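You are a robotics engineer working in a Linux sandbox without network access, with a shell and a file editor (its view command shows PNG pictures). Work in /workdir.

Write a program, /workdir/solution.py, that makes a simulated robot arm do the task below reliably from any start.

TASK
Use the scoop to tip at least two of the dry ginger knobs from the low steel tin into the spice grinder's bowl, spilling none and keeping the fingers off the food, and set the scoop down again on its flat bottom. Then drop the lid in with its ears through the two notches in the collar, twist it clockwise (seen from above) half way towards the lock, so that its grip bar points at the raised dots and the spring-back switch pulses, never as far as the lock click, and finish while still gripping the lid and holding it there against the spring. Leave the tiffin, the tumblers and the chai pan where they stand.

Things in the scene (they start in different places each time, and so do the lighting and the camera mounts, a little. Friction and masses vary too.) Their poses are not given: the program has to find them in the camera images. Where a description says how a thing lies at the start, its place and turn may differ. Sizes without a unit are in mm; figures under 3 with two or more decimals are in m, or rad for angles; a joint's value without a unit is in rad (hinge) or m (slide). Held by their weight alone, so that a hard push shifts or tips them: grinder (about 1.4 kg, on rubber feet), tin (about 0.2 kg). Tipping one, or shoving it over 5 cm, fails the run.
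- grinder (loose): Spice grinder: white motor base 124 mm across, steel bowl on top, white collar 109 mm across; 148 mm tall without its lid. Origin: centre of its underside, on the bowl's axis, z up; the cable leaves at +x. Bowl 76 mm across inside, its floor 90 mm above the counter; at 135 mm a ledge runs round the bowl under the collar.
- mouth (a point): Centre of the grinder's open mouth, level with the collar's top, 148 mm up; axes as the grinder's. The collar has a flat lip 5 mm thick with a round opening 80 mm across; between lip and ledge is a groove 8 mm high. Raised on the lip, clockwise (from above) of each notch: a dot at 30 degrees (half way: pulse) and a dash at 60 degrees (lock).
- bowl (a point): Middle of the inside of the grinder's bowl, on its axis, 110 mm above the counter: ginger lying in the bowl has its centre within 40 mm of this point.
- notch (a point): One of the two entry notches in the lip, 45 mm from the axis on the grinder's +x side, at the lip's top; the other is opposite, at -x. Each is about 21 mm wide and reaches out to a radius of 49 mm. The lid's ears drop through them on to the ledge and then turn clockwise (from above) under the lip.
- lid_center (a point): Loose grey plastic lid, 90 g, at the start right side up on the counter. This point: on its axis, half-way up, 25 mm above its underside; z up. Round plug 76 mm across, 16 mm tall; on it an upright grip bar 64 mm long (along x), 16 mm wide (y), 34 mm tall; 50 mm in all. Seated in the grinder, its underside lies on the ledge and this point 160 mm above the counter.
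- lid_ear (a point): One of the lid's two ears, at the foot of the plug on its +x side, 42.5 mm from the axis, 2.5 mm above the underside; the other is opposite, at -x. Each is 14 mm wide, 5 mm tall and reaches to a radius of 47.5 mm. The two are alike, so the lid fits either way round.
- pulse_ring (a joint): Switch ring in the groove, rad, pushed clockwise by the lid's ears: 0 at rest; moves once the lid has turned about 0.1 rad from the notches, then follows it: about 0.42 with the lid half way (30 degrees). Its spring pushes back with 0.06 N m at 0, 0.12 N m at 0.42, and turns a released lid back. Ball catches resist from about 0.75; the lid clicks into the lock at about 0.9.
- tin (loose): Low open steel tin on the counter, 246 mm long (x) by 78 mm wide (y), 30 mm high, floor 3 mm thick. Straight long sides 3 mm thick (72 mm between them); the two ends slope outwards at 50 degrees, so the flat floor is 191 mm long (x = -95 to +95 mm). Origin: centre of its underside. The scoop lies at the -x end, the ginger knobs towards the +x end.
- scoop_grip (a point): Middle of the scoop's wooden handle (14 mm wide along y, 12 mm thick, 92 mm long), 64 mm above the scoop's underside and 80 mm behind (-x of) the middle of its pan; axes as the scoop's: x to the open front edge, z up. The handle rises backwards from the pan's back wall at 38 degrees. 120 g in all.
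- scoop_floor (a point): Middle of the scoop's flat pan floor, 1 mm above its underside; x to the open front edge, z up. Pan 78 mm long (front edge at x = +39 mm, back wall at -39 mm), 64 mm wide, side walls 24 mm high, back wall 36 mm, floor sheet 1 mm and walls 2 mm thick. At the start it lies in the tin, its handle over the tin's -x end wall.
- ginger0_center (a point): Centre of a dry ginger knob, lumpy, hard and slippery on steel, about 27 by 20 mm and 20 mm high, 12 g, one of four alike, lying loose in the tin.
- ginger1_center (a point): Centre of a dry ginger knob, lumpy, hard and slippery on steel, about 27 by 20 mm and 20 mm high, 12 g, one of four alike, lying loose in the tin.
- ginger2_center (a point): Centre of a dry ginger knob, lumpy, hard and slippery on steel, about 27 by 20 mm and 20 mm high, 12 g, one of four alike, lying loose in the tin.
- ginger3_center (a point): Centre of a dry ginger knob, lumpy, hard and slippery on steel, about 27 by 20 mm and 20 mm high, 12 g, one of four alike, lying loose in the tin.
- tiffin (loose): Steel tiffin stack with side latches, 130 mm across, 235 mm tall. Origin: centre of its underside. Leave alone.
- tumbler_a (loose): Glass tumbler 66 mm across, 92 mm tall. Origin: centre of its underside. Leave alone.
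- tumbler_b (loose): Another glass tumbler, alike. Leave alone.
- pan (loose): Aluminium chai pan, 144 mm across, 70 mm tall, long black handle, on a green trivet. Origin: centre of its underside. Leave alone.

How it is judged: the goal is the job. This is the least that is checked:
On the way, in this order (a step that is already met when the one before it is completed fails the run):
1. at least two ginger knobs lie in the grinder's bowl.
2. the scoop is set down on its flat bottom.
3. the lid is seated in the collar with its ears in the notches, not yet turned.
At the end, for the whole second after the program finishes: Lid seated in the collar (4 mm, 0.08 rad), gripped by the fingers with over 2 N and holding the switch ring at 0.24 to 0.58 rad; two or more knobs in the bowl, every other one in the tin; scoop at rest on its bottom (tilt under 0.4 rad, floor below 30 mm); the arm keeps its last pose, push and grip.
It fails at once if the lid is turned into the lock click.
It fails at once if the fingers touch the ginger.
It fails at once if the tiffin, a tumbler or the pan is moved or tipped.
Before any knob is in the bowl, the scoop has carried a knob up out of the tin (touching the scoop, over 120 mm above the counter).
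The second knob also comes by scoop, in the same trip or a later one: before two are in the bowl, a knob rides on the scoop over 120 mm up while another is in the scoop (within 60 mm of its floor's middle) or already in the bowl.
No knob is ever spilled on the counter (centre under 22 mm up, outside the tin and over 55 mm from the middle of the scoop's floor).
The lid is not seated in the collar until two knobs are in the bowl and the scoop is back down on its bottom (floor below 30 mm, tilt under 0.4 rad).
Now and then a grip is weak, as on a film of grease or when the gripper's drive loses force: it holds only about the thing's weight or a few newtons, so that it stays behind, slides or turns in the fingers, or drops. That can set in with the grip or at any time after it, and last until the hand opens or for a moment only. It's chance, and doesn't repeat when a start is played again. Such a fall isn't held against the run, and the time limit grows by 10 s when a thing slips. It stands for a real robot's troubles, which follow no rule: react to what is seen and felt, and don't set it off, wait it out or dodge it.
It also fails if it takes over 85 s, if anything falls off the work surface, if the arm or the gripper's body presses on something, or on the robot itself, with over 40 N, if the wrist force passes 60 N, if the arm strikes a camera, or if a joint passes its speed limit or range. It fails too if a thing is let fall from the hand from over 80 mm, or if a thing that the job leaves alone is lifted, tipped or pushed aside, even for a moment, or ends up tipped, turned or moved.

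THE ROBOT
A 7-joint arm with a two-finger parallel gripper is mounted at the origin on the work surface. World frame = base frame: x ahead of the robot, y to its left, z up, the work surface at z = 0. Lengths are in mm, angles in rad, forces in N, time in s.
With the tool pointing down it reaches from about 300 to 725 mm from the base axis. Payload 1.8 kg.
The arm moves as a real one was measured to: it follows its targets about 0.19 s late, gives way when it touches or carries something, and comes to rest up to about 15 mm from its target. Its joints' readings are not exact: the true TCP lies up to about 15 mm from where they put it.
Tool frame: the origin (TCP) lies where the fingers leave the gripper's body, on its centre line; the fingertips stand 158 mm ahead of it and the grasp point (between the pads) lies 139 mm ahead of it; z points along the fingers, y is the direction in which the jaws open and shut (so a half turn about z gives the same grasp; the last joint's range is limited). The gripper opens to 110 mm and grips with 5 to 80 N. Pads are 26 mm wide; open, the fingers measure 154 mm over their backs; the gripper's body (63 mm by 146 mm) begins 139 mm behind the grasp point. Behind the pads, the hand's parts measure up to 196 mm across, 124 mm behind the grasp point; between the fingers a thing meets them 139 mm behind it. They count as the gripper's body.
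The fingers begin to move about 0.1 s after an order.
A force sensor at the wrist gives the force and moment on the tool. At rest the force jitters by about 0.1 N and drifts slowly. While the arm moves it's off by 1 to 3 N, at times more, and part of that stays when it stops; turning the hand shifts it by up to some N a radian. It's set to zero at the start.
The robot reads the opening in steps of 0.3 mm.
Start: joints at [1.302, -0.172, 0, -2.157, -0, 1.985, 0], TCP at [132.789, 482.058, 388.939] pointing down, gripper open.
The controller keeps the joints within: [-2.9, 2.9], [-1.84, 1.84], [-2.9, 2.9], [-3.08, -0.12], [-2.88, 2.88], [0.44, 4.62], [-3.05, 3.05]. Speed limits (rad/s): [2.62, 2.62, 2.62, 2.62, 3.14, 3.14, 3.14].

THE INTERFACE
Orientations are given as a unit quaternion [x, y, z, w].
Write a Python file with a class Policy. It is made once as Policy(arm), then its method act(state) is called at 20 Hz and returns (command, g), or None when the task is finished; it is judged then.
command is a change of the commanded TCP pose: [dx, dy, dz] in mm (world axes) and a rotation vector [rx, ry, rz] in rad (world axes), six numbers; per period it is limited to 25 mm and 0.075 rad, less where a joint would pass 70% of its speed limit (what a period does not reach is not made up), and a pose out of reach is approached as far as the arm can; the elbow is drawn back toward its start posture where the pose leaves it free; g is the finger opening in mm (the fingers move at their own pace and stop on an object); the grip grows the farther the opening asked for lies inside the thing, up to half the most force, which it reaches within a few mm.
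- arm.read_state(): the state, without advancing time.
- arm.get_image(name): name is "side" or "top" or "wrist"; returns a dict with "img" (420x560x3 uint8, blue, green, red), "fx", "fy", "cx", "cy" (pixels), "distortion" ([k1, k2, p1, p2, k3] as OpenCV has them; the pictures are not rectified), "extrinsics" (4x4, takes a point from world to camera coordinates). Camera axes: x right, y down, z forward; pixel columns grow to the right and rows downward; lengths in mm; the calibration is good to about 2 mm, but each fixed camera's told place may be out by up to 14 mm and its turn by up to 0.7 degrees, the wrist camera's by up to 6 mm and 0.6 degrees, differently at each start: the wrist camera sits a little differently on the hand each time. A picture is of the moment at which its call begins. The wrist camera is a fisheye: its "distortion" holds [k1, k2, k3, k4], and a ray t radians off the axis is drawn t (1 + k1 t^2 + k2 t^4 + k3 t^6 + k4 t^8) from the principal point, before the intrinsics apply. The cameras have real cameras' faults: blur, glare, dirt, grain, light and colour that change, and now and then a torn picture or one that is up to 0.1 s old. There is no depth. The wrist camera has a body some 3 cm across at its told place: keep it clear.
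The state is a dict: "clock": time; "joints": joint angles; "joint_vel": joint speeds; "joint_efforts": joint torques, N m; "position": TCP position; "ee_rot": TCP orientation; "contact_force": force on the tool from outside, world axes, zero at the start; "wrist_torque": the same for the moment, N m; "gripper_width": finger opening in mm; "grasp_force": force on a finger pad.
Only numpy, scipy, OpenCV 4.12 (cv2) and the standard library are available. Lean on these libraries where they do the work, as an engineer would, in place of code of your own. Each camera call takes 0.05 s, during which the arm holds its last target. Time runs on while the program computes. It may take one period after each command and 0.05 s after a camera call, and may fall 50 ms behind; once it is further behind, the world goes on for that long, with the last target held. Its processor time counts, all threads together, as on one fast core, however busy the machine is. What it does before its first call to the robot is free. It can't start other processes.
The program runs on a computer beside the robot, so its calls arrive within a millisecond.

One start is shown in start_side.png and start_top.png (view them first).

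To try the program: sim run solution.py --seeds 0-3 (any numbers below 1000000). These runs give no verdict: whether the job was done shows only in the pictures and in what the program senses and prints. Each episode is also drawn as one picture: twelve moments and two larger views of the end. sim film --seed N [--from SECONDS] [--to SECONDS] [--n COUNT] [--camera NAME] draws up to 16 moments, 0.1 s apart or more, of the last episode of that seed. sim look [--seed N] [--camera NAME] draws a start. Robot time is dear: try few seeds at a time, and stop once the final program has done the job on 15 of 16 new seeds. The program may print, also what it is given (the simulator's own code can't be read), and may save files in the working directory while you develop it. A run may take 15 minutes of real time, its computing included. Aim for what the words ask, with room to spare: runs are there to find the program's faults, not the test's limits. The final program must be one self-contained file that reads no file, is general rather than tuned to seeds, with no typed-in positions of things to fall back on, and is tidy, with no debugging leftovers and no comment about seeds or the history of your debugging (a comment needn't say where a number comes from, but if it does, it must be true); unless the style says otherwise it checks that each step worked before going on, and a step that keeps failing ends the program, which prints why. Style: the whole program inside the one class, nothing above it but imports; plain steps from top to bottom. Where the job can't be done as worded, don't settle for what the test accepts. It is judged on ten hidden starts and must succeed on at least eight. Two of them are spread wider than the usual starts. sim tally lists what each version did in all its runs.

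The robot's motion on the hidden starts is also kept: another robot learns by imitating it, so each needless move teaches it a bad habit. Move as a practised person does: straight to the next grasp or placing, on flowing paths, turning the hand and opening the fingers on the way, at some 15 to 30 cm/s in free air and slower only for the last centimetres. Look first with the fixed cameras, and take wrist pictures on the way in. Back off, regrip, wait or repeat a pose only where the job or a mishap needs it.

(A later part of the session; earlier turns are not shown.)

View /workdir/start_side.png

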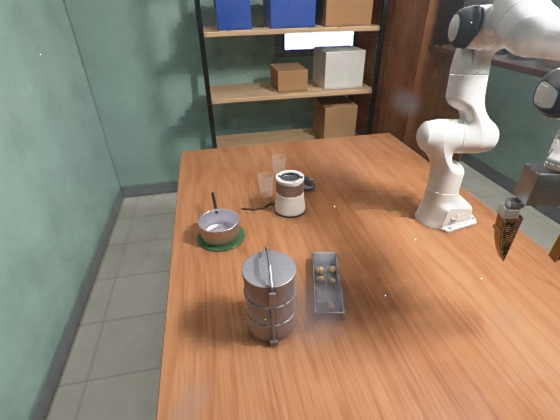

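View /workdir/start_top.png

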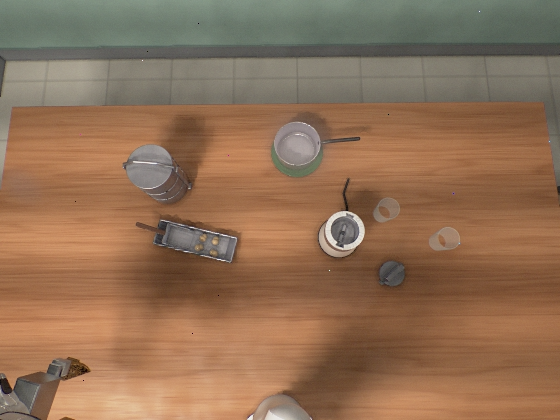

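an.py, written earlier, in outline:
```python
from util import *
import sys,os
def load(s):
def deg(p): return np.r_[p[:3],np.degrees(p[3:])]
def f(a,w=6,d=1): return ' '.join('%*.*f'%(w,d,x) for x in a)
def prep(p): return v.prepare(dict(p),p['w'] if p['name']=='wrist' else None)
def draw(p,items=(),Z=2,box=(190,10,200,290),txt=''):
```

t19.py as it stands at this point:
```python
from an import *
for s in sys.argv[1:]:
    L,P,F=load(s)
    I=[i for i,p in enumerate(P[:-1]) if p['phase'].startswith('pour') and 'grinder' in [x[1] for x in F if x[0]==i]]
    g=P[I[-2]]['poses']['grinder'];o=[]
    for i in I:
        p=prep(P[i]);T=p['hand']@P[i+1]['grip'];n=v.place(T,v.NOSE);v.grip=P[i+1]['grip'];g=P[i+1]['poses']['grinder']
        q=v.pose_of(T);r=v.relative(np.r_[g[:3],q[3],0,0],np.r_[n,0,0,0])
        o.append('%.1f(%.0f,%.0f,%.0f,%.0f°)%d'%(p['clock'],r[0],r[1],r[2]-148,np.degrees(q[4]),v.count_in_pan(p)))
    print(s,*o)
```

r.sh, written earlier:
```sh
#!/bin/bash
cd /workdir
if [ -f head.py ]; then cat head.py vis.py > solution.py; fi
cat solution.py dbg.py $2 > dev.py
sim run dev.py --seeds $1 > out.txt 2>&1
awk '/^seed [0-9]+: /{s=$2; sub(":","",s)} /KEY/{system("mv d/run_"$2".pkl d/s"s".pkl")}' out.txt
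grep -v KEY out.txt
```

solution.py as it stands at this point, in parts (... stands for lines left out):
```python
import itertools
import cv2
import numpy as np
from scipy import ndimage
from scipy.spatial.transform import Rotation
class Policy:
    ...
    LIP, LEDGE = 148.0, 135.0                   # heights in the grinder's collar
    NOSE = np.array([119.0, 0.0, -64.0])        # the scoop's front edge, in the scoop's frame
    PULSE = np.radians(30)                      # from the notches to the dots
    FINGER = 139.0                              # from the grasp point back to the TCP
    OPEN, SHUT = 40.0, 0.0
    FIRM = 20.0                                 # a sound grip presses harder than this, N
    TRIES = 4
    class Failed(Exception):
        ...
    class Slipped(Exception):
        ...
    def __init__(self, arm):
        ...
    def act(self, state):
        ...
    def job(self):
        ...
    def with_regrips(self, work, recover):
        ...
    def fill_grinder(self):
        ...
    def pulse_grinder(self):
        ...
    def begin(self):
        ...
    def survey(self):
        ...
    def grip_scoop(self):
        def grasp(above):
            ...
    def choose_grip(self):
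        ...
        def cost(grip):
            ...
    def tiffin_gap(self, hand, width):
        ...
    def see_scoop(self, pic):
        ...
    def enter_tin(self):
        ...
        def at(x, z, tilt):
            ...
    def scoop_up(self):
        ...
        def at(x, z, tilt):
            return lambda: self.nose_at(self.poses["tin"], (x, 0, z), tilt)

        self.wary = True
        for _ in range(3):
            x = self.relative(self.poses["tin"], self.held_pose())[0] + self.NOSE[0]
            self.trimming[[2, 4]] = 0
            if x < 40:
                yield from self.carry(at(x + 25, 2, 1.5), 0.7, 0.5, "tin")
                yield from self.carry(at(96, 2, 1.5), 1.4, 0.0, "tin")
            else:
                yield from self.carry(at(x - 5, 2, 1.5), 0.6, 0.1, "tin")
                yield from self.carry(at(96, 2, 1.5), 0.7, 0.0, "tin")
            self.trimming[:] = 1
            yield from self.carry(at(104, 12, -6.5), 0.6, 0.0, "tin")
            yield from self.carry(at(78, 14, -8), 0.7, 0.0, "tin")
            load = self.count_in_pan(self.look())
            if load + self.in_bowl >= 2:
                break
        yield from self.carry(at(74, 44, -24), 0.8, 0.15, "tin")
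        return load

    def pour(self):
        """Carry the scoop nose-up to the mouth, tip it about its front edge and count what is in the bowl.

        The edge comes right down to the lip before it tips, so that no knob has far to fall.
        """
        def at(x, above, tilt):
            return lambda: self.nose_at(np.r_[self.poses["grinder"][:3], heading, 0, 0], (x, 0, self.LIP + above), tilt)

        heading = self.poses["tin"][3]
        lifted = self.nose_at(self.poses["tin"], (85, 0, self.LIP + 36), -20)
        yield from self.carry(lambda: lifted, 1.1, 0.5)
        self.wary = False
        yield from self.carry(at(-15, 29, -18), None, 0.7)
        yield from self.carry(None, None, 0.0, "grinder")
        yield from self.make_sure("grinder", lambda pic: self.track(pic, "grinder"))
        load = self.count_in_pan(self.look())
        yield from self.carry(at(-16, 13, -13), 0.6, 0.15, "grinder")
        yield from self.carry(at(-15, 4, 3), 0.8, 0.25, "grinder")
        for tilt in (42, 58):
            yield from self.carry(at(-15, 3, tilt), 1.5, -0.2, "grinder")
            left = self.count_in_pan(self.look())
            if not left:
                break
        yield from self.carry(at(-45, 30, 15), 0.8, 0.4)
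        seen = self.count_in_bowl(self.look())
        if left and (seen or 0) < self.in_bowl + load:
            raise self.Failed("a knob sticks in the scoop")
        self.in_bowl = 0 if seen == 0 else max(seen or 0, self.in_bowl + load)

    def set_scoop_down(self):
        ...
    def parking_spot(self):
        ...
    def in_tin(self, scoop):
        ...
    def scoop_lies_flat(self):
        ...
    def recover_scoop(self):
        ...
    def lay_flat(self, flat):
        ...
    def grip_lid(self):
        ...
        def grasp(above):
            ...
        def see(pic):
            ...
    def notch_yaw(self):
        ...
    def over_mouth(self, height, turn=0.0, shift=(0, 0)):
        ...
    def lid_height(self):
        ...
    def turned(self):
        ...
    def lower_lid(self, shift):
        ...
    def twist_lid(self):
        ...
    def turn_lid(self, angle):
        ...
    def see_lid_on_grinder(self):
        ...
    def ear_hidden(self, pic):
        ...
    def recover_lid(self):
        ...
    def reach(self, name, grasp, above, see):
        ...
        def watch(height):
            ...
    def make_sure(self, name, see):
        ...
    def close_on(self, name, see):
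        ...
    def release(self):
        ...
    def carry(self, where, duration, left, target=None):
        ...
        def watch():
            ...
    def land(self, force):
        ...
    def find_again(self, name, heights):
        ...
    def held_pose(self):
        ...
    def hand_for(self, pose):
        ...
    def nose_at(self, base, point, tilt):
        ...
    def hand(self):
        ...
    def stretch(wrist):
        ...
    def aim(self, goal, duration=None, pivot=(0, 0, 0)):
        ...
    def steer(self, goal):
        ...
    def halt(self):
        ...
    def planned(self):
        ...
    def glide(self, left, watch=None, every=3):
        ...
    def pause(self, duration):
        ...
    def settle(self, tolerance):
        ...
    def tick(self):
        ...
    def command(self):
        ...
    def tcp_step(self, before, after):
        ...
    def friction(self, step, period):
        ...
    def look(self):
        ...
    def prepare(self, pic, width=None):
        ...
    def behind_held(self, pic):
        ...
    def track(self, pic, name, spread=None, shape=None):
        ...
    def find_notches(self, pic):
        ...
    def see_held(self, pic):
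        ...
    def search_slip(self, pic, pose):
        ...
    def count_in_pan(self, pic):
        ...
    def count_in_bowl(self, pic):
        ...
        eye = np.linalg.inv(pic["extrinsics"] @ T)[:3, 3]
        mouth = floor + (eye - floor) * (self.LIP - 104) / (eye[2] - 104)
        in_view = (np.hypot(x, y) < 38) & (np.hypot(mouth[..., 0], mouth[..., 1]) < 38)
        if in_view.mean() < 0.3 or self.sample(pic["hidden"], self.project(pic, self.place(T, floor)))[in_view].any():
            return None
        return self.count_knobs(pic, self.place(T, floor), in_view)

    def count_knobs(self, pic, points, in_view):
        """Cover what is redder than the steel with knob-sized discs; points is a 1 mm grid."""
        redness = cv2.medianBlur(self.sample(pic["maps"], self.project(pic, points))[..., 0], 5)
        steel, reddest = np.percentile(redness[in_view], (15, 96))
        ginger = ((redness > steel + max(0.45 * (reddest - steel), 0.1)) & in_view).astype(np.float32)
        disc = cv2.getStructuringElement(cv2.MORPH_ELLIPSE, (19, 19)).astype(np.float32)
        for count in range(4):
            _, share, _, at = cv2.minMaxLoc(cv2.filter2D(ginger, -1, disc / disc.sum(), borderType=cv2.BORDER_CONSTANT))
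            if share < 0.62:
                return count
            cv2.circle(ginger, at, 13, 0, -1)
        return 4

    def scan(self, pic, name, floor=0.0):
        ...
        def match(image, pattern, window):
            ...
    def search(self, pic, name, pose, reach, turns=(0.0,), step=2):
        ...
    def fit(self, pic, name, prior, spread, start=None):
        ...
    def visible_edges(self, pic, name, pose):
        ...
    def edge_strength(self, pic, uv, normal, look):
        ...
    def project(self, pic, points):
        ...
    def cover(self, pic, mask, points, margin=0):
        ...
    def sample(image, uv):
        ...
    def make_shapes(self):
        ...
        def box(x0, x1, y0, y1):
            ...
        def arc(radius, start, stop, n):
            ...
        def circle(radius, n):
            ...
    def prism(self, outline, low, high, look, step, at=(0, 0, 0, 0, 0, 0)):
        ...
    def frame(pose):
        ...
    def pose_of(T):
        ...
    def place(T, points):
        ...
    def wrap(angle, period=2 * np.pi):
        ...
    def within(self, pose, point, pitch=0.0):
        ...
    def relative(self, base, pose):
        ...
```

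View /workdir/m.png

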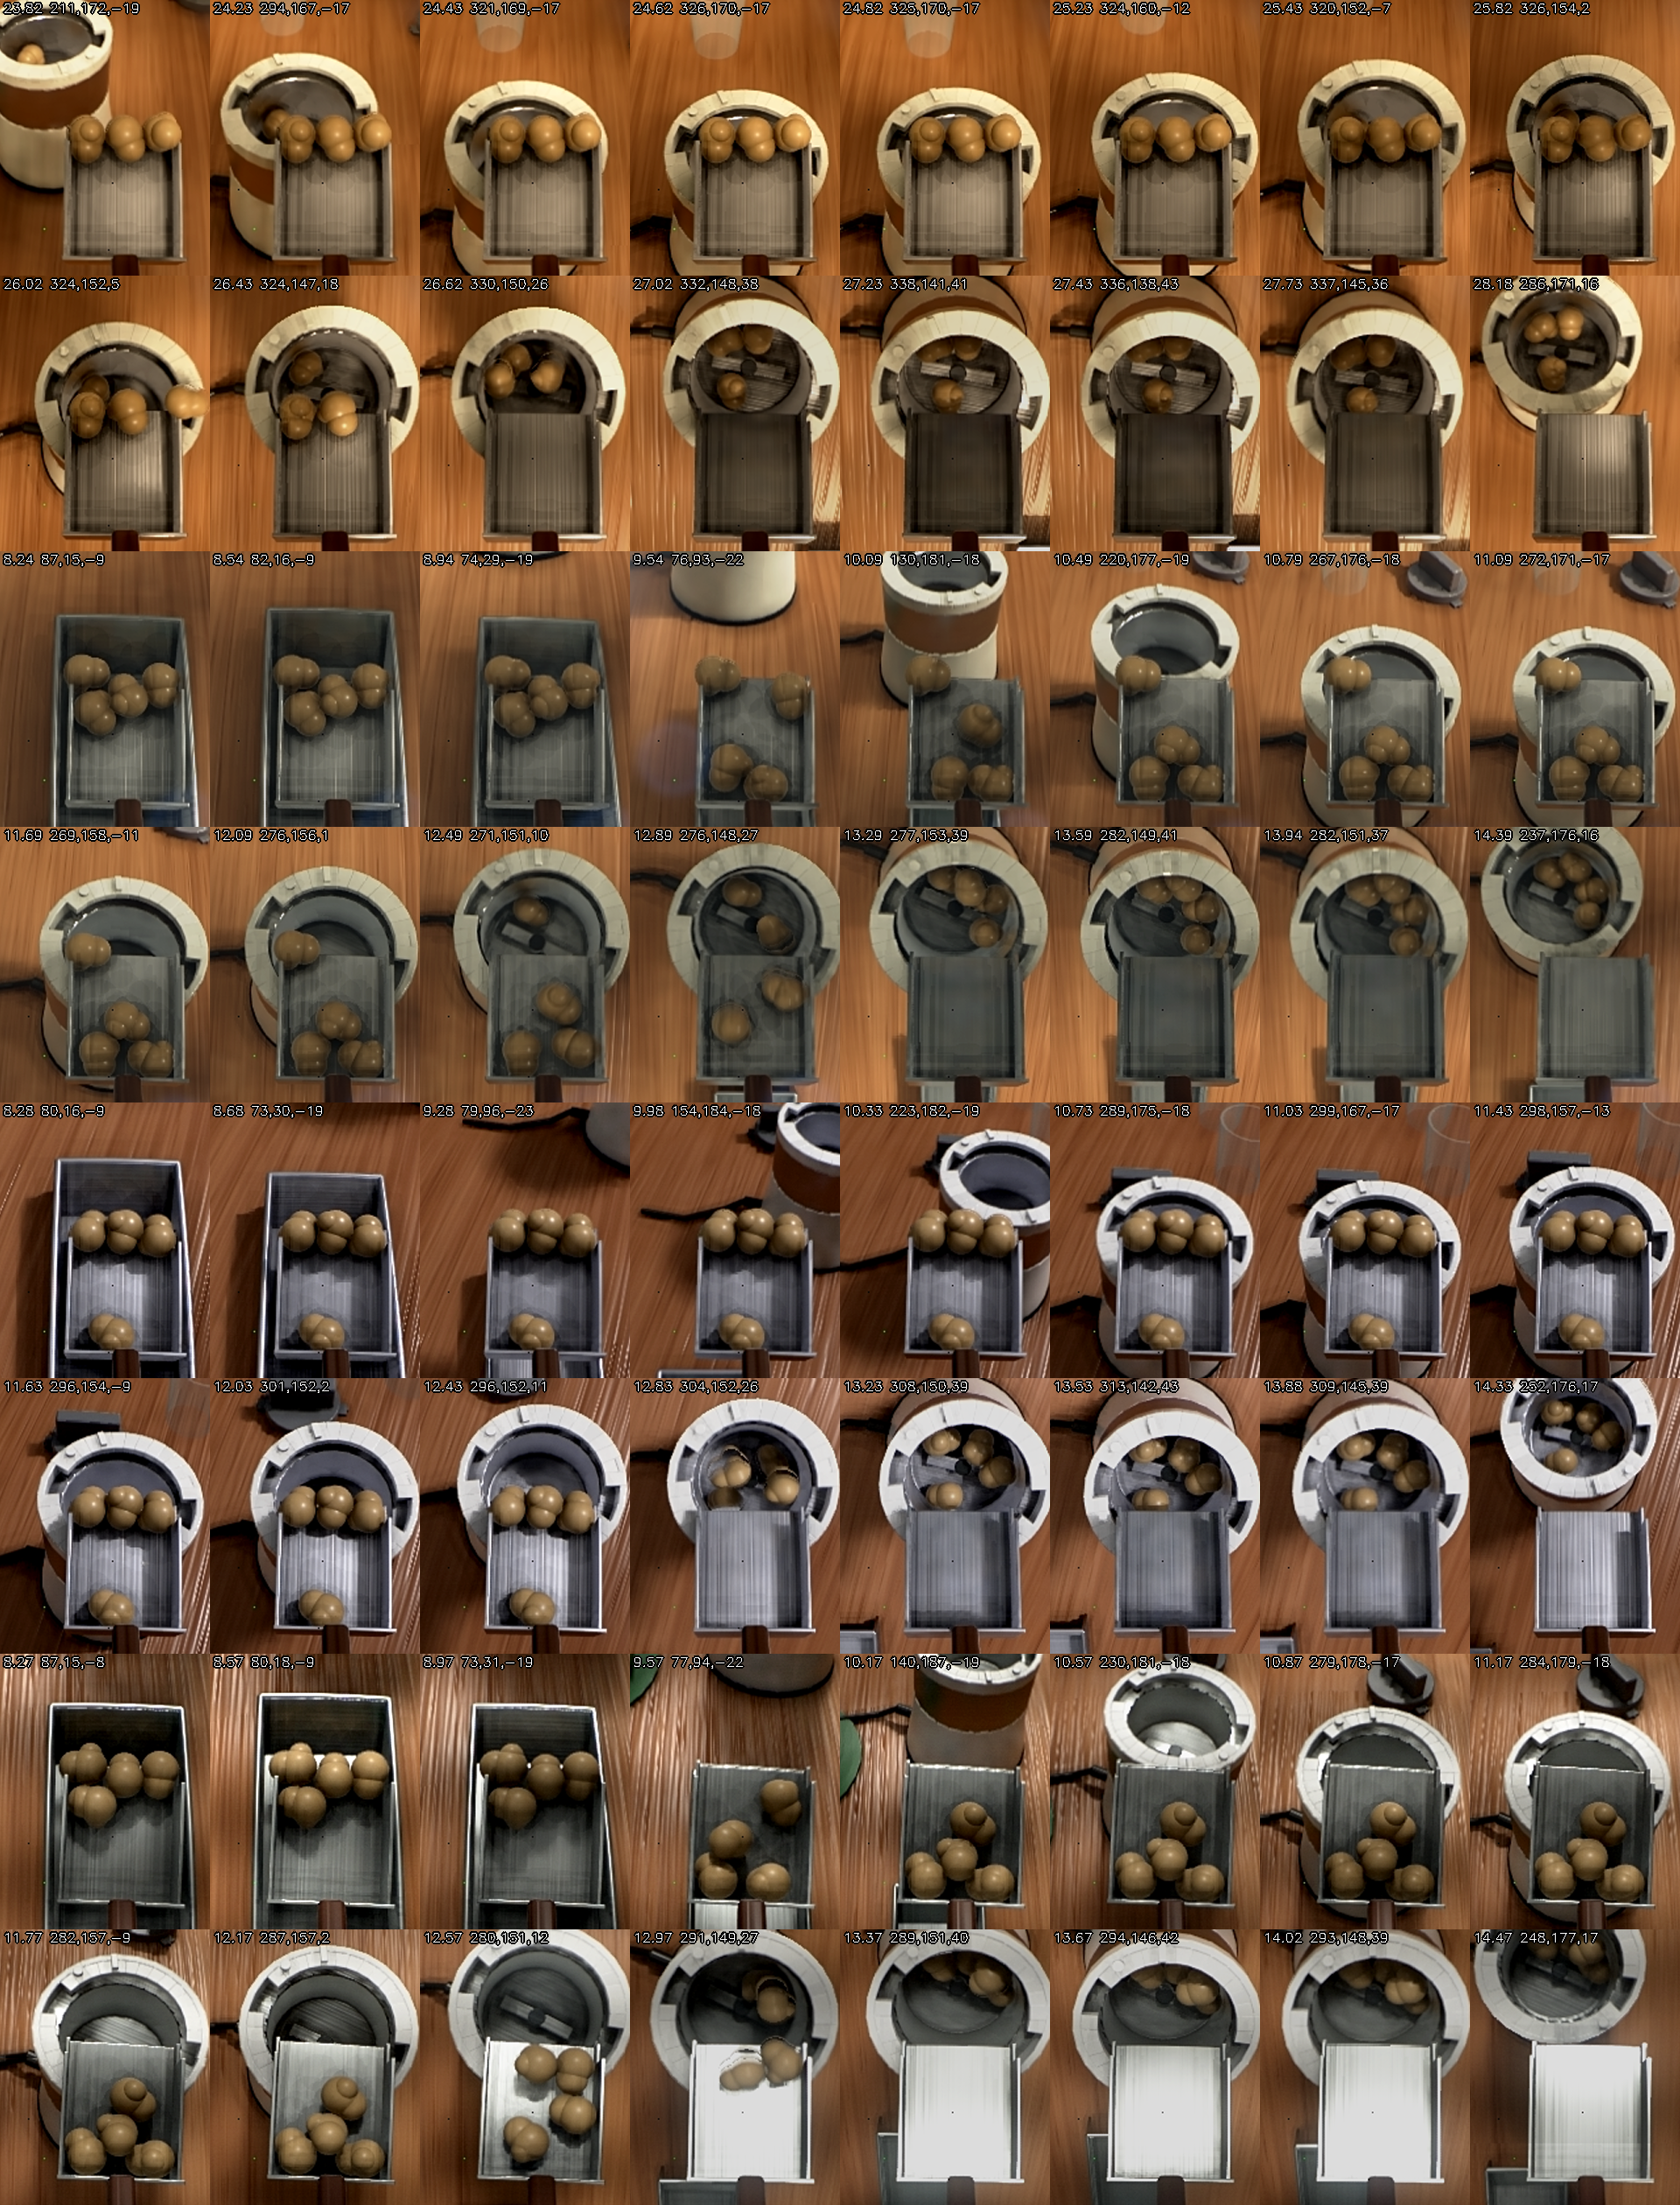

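```bash
cd /workdir && cat > e8.py <<'E'
exec(open('ed.py').read())
between('    def count_knobs','    def scan','''    def overhang(self, pic):
        """How far a knob on the front edge sticks out to the pan's left (negative: right), seen against the lip."""
        x, y = np.mgrid[70:122.0, -39:40]
        points = self.place(pic["hand"] @ self.grip, np.dstack([x, y, 0 * x - 52]))
        across = y[0, self.ginger(pic, points, (abs(y) < 30) | (x > 106))[-14:].mean(0) > 0.4]
        return across.max(initial=31) + across.min(initial=-31)

    def count_knobs(self, pic, points, in_view):
        """Cover the ginger with knob-sized discs; points is a 1 mm grid."""
        ginger = self.ginger(pic, points, in_view)
        disc = cv2.getStructuringElement(cv2.MORPH_ELLIPSE, (19, 19)).astype(np.float32)
        for count in range(4):
            _, share, _, at = cv2.minMaxLoc(cv2.filter2D(ginger, -1, disc / disc.sum(), borderType=cv2.BORDER_CONSTANT))
            if share < 0.62:
                return count
            cv2.circle(ginger, at, 13, 0, -1)
        return 4

    def ginger(self, pic, points, in_view):
        """Which of the points look redder than the steel."""
        redness = cv2.medianBlur(self.sample(pic["maps"], self.project(pic, points))[..., 0], 5)
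        steel, reddest = np.percentile(redness[in_view], (15, 96))
        return ((redness > steel + max(0.45 * (reddest - steel), 0.1)) & in_view).astype(np.float32)

''')
between('    def pour(self):','        for tilt in (42','''    def pour(self):
        """Carry the scoop nose-up to the mouth, tip it about its front edge and count what is in the bowl.

        The edge comes right down to the lip before it tips, so that no knob has far to fall, and
        keeps to one side if a knob is perched on the other side's wall.
        """
        def at(x, above, tilt):
            return lambda: self.nose_at(np.r_[self.poses["grinder"][:3], heading, 0, 0], (x, y, self.LIP + above), tilt)

        heading, y = self.poses["tin"][3], 0.0
        lifted = self.nose_at(self.poses["tin"], (85, 0, self.LIP + 36), -20)
        yield from self.carry(lambda: lifted, 1.1, 0.5)
        self.wary = False
        yield from self.carry(at(-15, 29, -18), None, 0.7)
        yield from self.carry(None, None, 0.0, "grinder")
        yield from self.make_sure("grinder", lambda pic: self.track(pic, "grinder"))
        pic = self.look()
        load, y = self.count_in_pan(pic), -self.overhang(pic)
        yield from self.carry(at(-9, 15, -13), 0.6, 0.15, "grinder")
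        yield from self.carry(at(-4, 4, 3), 0.8, 0.25, "grinder")
''')
rep('at(-15, 3, tilt), 1.5','at(-8, 3, tilt), 1.5')
rep('at(78, 14, -8), 0.7, 0.0, "tin")','at(74, 14, -8), 0.7, -0.15, "tin")')
save()
E
python3 e8.py; cat > t21.py <<'E'
from an import *
O=[]
for s in sys.argv[1:]:
    L,P,F=load(s)
    I=[i for i,p in enumerate(P[:-1]) if p['phase'].startswith('pour') and not [x for x in F if x[0]==i]]
    for i in I:
        p=prep(P[i]);v.grip=P[i]['grip']
        if v.pose_of(p['hand']@v.grip)[4]<0: O.append(draw(P[i],Z=1.5,box=(205,0,160,210),txt='%s: %d'%(s,v.overhang(p))))
grid(O,7)
E
python3 t21.py 0 8 9 10 11 12 13 14 15 16 17 18 19 20
```

View /workdir/m.png

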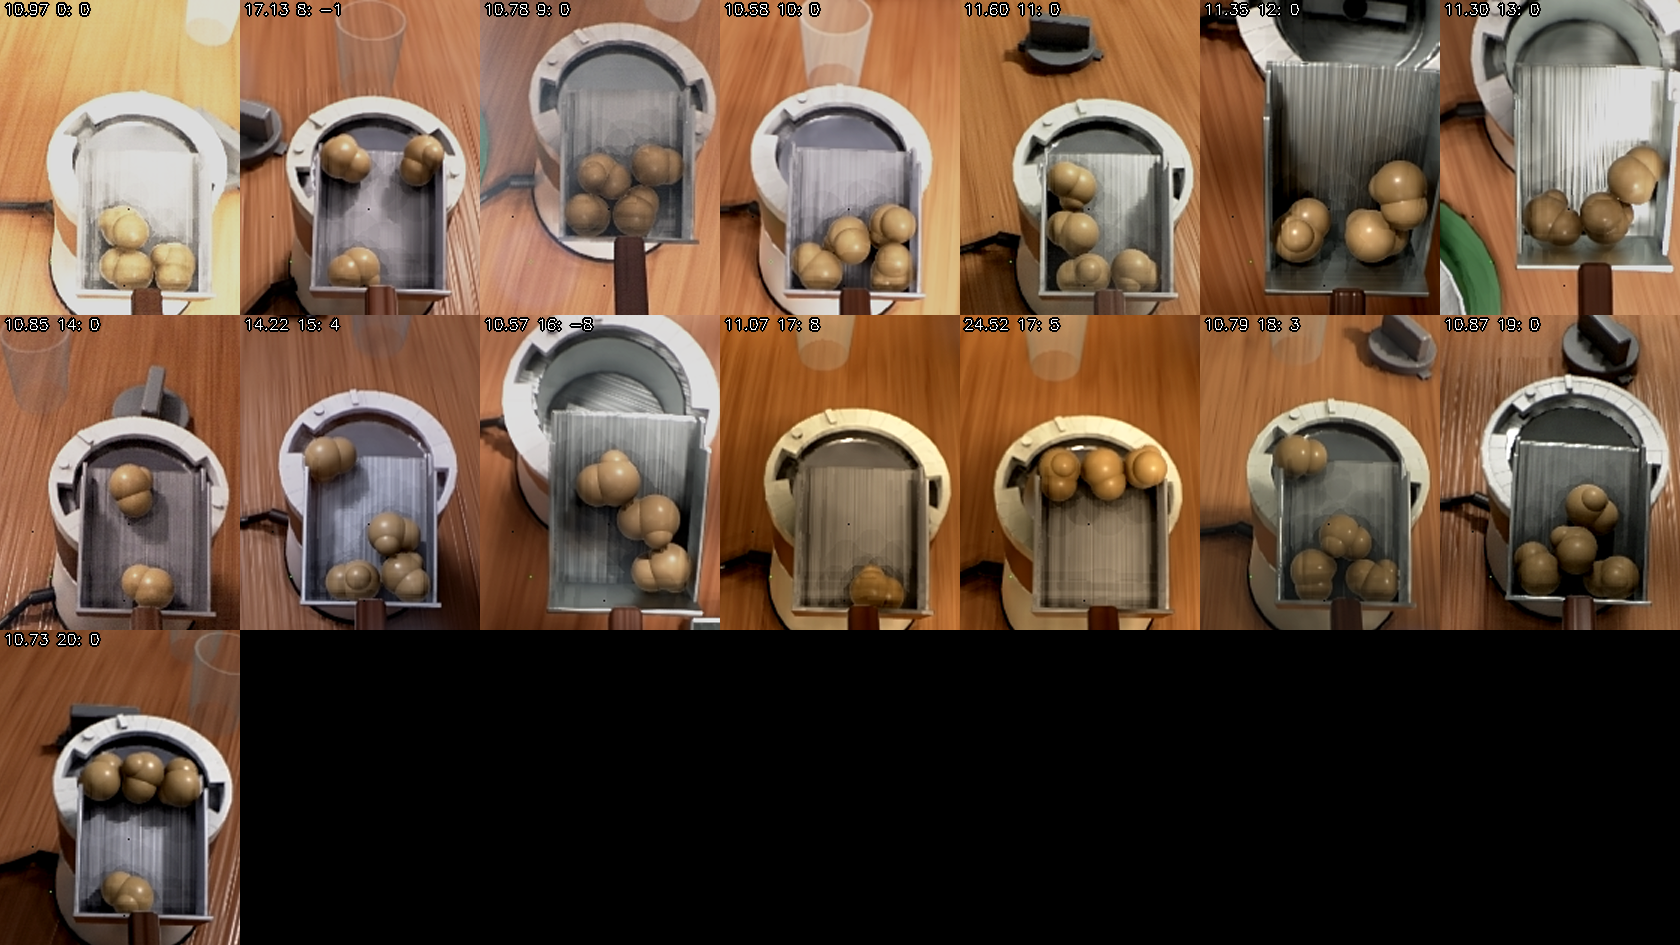

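```bash
cd /workdir && cat > e9.py <<'E'
exec(open('ed.py').read())
between('    def overhang','    def count_knobs','''    def overhang(self, pic):
        """How far a knob on the front edge sticks out to the pan's left (negative: right)."""
        x, y = np.mgrid[70:123.0, -39:40]
        points = self.place(pic["hand"] @ self.grip, np.dstack([x, y, 0 * x - 52]))
        on_edge = (self.ginger(pic, points, abs(y) < 28) > 0) & (x > 106) & (x < 117)
        if on_edge.sum() < 80:
            return 0
        colour = self.sample(pic["maps"], self.project(pic, points))
        alike = (abs(colour - np.median(colour[on_edge], 0)) < (0.12, 0.17)).all(2)
        knobs = ndimage.binary_propagation(on_edge, mask=ndimage.binary_opening(alike | on_edge, iterations=2))
        return y[knobs].max(initial=31) + y[knobs].min(initial=-31)

''')
save()
E
python3 e9.py; python3 t21.py 0 8 9 10 11 12 13 14 15 16 17 18 19 20; python3 -c "
import cv2;i=cv2.imread('m.png');import numpy as np
cv2.imwrite('m.png',np.vstack([i[k*315:k*315+200] for k in range(3)]))"
```

View /workdir/m.png

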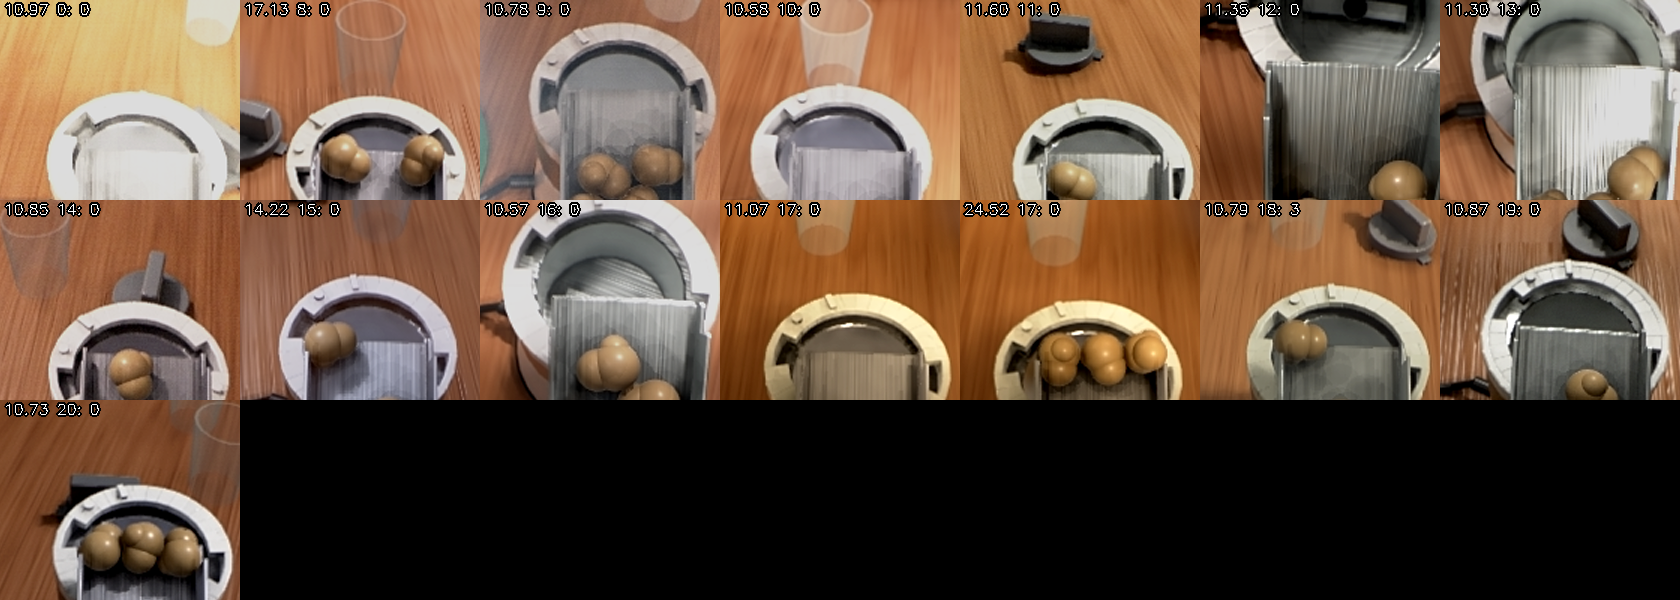

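```bash
cd /workdir && cat > t22.py <<'E'
from an import *
O=[]
for s in sys.argv[1:]:
    L,P,F=load(s)
    I=[i for i,p in enumerate(P[:-1]) if p['phase'].startswith('pour') and not [x for x in F if x[0]==i]]
    for i in I:
        pic=p=prep(P[i]);v.grip=P[i]['grip']
        if v.pose_of(p['hand']@v.grip)[4]>0: continue
        x, y = np.mgrid[70:130.0, -45:46];points = v.place(pic["hand"] @ v.grip, np.dstack([x, y, 0 * x - 52]))
        on_edge = (v.ginger(pic, points, abs(y) < 28) > 0) & (x > 106) & (x < 117)
        if on_edge.sum()<80: continue
        uv=v.project(pic, points);colour = v.sample(pic["maps"], uv);m=np.median(colour[on_edge], 0)
        im=v.sample(pic['img'],uv);im[:,[14,76]]=255
        O.append(cv2.resize(np.vstack([k[::-1,::-1] for k in (im,cv2.cvtColor(np.clip(128+(colour[...,0]-m[0])*500,0,255).astype(np.uint8),8),cv2.cvtColor(np.clip(128+(colour[...,1]-m[1])*300,0,255).astype(np.uint8),8))]),None,fx=4,fy=4))
grid(O,5)
E
python3 t22.py 8 15 17 18 20
```

View /workdir/m.png

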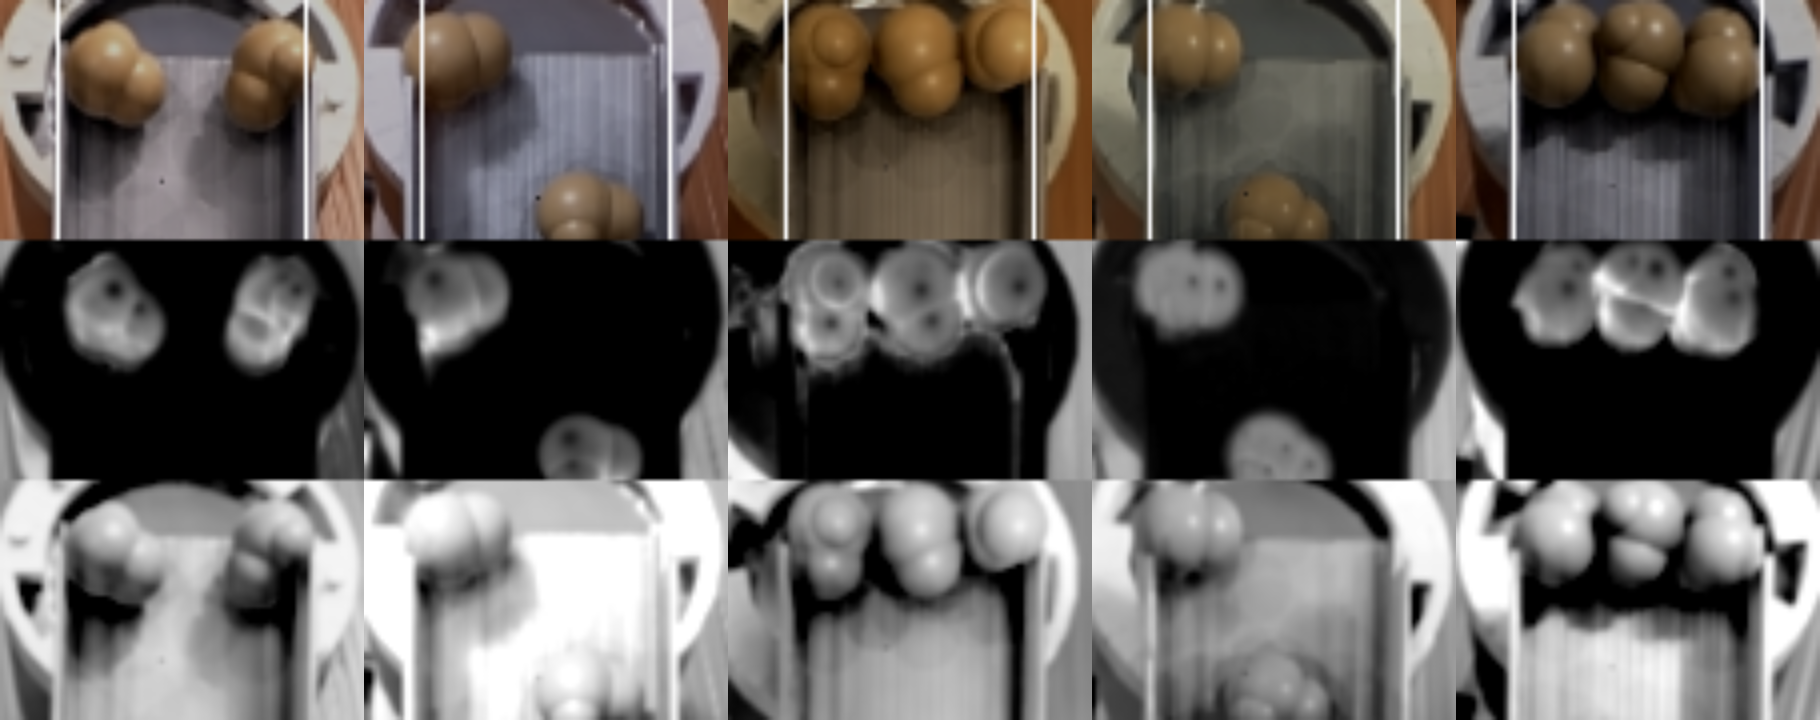

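```bash
cd /workdir && cat > e10.py <<'E'
exec(open('ed.py').read())
rep('np.mgrid[70:123.0, -39:40]','np.mgrid[70:128.0, -39:40]')
between('        colour = self.sample','        return y[knobs]','''        redness = self.sample(pic["maps"], self.project(pic, points))[..., 0]
        alike = ndimage.binary_opening(redness > np.median(redness[on_edge]) - 0.1, iterations=5)
        knobs = ndimage.binary_propagation(on_edge, mask=alike)
''')
rep('y[knobs].max(initial=31) + y[knobs].min(initial=-31)','y[knobs].max(initial=30) + y[knobs].min(initial=-30)')
rep('-self.overhang(pic)','np.clip(-2 * self.overhang(pic), -7, 7)')
save()
E
python3 e10.py; sed -i 's/O.append(draw.*/print(s,v.overhang(p))/; /^grid/d' t21.py; python3 t21.py 0 8 9 10 11 12 13 14 15 16 17 18 19 20 | xargs -d'\n' printf '%s | '
```

```text
0 0 | 8 -1.0 | 9 0 | 10 0 | 11 0 | 12 0 | 13 0 | 14 0.0 | 15 2.0 | 16 0 | 17 0 | 17 2.0 | 18 4.0 | 19 0 | 20 1.0 |
```

```bash
cd /workdir && cat > t23.py <<'E'
from an import *
from scipy import ndimage
for s in sys.argv[1:]:
    L,P,F=load(s)
    I=[i for i,p in enumerate(P[:-1]) if p['phase'].startswith('pour') and p['held']=='scoop']
    for i in I:
        pic=p=prep(P[i]);v.grip=P[i]['grip'];T=p['hand']@v.grip
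        if v.pose_of(T)[4]>0 or np.linalg.norm((v.place(T,v.NOSE)-P[i]['poses']['grinder'][:3])[:2])>45: continue
        x, y = np.mgrid[70:132.0, -42:43];points = v.place(pic["hand"] @ v.grip, np.dstack([x, y, 0 * x - 52]))
        on_edge = (v.ginger(pic, points, abs(y) < 28) > 0) & (x > 106) & (x < 117)
        if on_edge.sum()<80: continue
        r = v.sample(pic["maps"], v.project(pic, points))[...,0];o=[]
        for th,k in ((.1,11),(.1,15),(.07,11),(.07,15),(.13,15)):
            a=ndimage.binary_opening(cv2.medianBlur(r,5)>np.median(r[on_edge])-th,cv2.getStructuringElement(2,(k,k)))
            kn=ndimage.binary_propagation(on_edge,mask=a);o.append('%3d %3d'%(y[kn].max(),y[kn].min()))
        print(s,'%.1f'%p['clock'],' | '.join(o))
E
python3 t23.py 8 15 17 18 20
```

```text
8 17.0  29 -31 |  28 -30 |  28 -31 |  27 -30 |  29 -31
8 17.1  28 -31 |  27 -30 |  28 -30 |  27 -29 |  28 -31
8 17.2  28 -31 |  27 -30 |  28 -30 |  27 -29 |  28 -31
8 17.4  28 -31 |  27 -31 |  27 -30 |  27 -30 |  27 -32
8 17.6  28 -31 |  27 -31 |  28 -31 |  27 -30 |  28 -32
8 17.8  28 -31 |  28 -31 |  28 -31 |  27 -30 |  28 -32
15 14.1  32   9 |  32   9 |  31   9 |  27   9 |  33   9
15 14.2  32   9 |  32   9 |  31   9 |  27   9 |  33   9
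15 14.3  31   9 |  27   9 |  31   9 |  27   9 |  32   9
15 14.5  32  10 |  32  10 |  31  10 |  27  10 |  32  10
15 14.7  32   9 |  32   9 |  31   9 |  27   9 |  34   9
15 14.9  33  10 |  32  10 |  31  10 |  27  10 |  35  10
17 24.4  32 -30 |  31 -27 |  31 -27 |  30 -27 |  31 -33
17 24.5  32 -27 |  32 -27 |  31 -27 |  31 -27 |  32 -33
17 24.6  31 -30 |  31 -27 |  30 -27 |  30 -27 |  31 -33
17 24.8  31 -30 |  31 -27 |  31 -27 |  31 -27 |  31 -33
17 25.0  32 -27 |  32 -27 |  31 -27 |  30 -27 |  32 -34
17 25.2  31 -31 |  31 -27 |  30 -27 |  30 -27 |  31 -35
17 25.4  31 -27 |  31 -27 |  30 -27 |  29 -27 |  31 -34
17 25.6  30 -34 |  30 -34 |  29 -27 |  28 -27 |  30 -34
18 10.7  34   9 |  34   9 |  33   9 |  33   9 |  34   9
18 10.8  34   8 |  34   8 |  33   8 |  33   8 |  34   8
18 10.9  34   8 |  34   8 |  33   8 |  33   8 |  34   8
18 11.1  34   9 |  34   9 |  33   9 |  33   9 |  34   9
18 11.3  34   9 |  34   9 |  33   9 |  33   9 |  34   9
18 11.5  34   8 |  34   8 |  33   8 |  33   8 |  34   8
18 11.7  34   8 |  34   8 |  33   8 |  33   8 |  34   8
18 11.9  34   9 |  34   9 |  34   9 |  34   9 |  34   9
20 10.7  30 -28 |  27 -27 |  29 -27 |  27 -27 |  30 -28
20 10.8  30 -28 |  27 -27 |  29 -27 |  27 -27 |  30 -28
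20 11.0  30 -28 |  27 -27 |  28 -27 |  27 -27 |  30 -29
20 11.2  30 -28 |  27 -27 |  29 -27 |  27 -27 |  30 -29
20 11.4  30 -29 |  27 -27 |  30 -27 |  27 -27 |  30 -29
20 11.6  30 -28 |  27 -27 |  29 -27 |  27 -27 |  30 -29
20 11.8  30 -29 |  30 -29 |  30 -28 |  27 -27 |  30 -29
```

```bash
cd /workdir && cat > e11.py <<'E'
exec(open('ed.py').read())
rep('np.mgrid[70:128.0, -39:40]','np.mgrid[70:132.0, -42:43]')
between('        redness = self.sample(pic["maps"], self.project(pic, points))[..., 0]\n        alike','        return y[knobs]','''        redness = cv2.medianBlur(self.sample(pic["maps"], self.project(pic, points))[..., 0], 5)
        lobe = cv2.getStructuringElement(cv2.MORPH_ELLIPSE, (15, 15))
        alike = ndimage.binary_opening(redness > np.median(redness[on_edge]) - 0.13, lobe)
        knobs = ndimage.binary_propagation(on_edge, mask=alike)
''')
rep('np.clip(-2 * self.overhang(pic), -7, 7)','np.clip(-3 * self.overhang(pic), -7, 7)')
save()
E
python3 e11.py; python3 t21.py 8 15 16 17 18 19 20 | xargs -d'\n' printf '%s | '; ./r.sh 17,21-23; python3 t19.py 17 21 22 23 | cut -c1-600; sim tally | tail -2
```

```text
8 -1.0 | 15 3.0 | 16 0 | 17 0 | 17 -1.0 | 18 4.0 | 19 0 | 20 0.0 | seed 17: ran (33.02 s, 0.33 s of it while the program computed)
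  peaks (forces smoothed over 0.04 s; joint_speed as a share of its limit): {'wrist_N': 7.75, 'joint_speed': 0.52}
  printed:
    Done: 4 knobs in the bowl, lid held at 29 degrees.
seed 21: ran (31.99 s, 0.39 s of it while the program computed)
  peaks (forces smoothed over 0.04 s; joint_speed as a share of its limit): {'wrist_N': 5.74, 'joint_speed': 0.42}
  printed:
    Done: 4 knobs in the bowl, lid held at 29 degrees.
seed 22: ran (28.99 s, 0.29 s of it while the program computed)
  peaks (forces smoothed over 0.04 s; joint_speed as a share of its limit): {'wrist_N': 6.17, 'joint_speed': 0.59}
  printed:
    Done: 3 knobs in the bowl, lid held at 29 degrees.
seed 23: ran (18.18 s, 0.33 s of it while the program computed)
  peaks (forces smoothed over 0.04 s; joint_speed as a share of its limit): {'wrist_N': 3.45, 'joint_speed': 0.45}
  printed:
    Stopped: can't see the tin
seed 17 drawn, picture: /workdir/pics/film_61_17.png
seed 21 drawn, picture: /workdir/pics/film_61_21.png
seed 22 drawn, picture: /workdir/pics/film_61_22.png
seed 23 drawn, picture: /workdir/pics/film_61_23.png
4 run
17 13.2(-142,-58,31,-20°)4 13.4(-102,-36,30,-20°)4 13.6(-60,-16,29,-19°)4 13.8(-23,-3,26,-17°)4 14.0(-11,0,26,-17°)4 14.2(-13,1,25,-17°)4 14.4(-13,2,20,-15°)4 14.6(-6,1,17,-13°)4 14.8(-8,0,13,-10°)4 15.0(-9,-1,10,-4°)4 15.2(-3,-1,9,1°)4 15.4(-4,-1,5,6°)4 15.6(-10,-1,3,11°)3 15.8(-10,2,2,18°)3 16.0(-9,-4,8,27°)2 16.2(-12,-1,10,35°)0 16.4(-10,1,2,41°)0 16.6(-3,0,-1,43°)0 17.0(-6,-0,5,38°)0
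21 11.7(-123,-26,30,-18°)4 11.9(-78,-17,30,-18°)4 12.1(-41,-8,28,-17°)4 12.4(-14,-1,24,-16°)4 12.6(-14,0,23,-16°)4 12.8(-11,2,19,-15°)4 13.0(-6,1,16,-13°)4 13.2(-7,0,11,-9°)4 13.4(-7,-1,10,-3°)4 13.6(-2,-0,10,2°)4 13.8(-4,-1,7,6°)4 14.0(-9,-2,3,11°)4 14.2(-8,2,4,19°)4 14.4(-8,6,7,28°)0 14.6(-10,-3,5,36°)0 14.8(-11,-4,7,41°)0 15.0(-6,-4,4,42°)0 15.4(-7,-4,4,39°)0
22 10.0(-150,41,15,-10°)3 10.2(-104,25,21,-12°)3 10.4(-64,11,25,-15°)3 10.6(-33,4,29,-18°)3 10.8(-17,-0,29,-18°)3 11.0(-16,2,28,-18°)3 11.2(-14,3,21,-15°)3 11.4(-7,1,17,-13°)3 11.6(-8,1,14,-9°)3 11.8(-7,-0,10,-3°)3 12.0(-2,-1,7,2°)3 12.2(-3,-2,3,6°)3 12.4(-7,-1,1,11°)3 12.6(-8,4,1,18°)3 12.8(-7,-2,4,27°)2 13.0(-9,-2,6,35°)1 13.2(-13,0,1,43°)0 13.4(-9,0,-1,45°)0 13.9(-8,-2,6,38°)0
version 14, dev.py: 4 runs, on seeds 17,21-23; peak wrist force 8 N, highest fall 72 mm, largest shift of a thing to be left alone 0 mm
The program as it stands hasn't run.
Traceback (most recent call last):
  File "/workdir/t19.py", line 5, in <module>
    g=P[I[-2]]['poses']['grinder'];o=[]
        ~^^^^
IndexError: list index out of range
```

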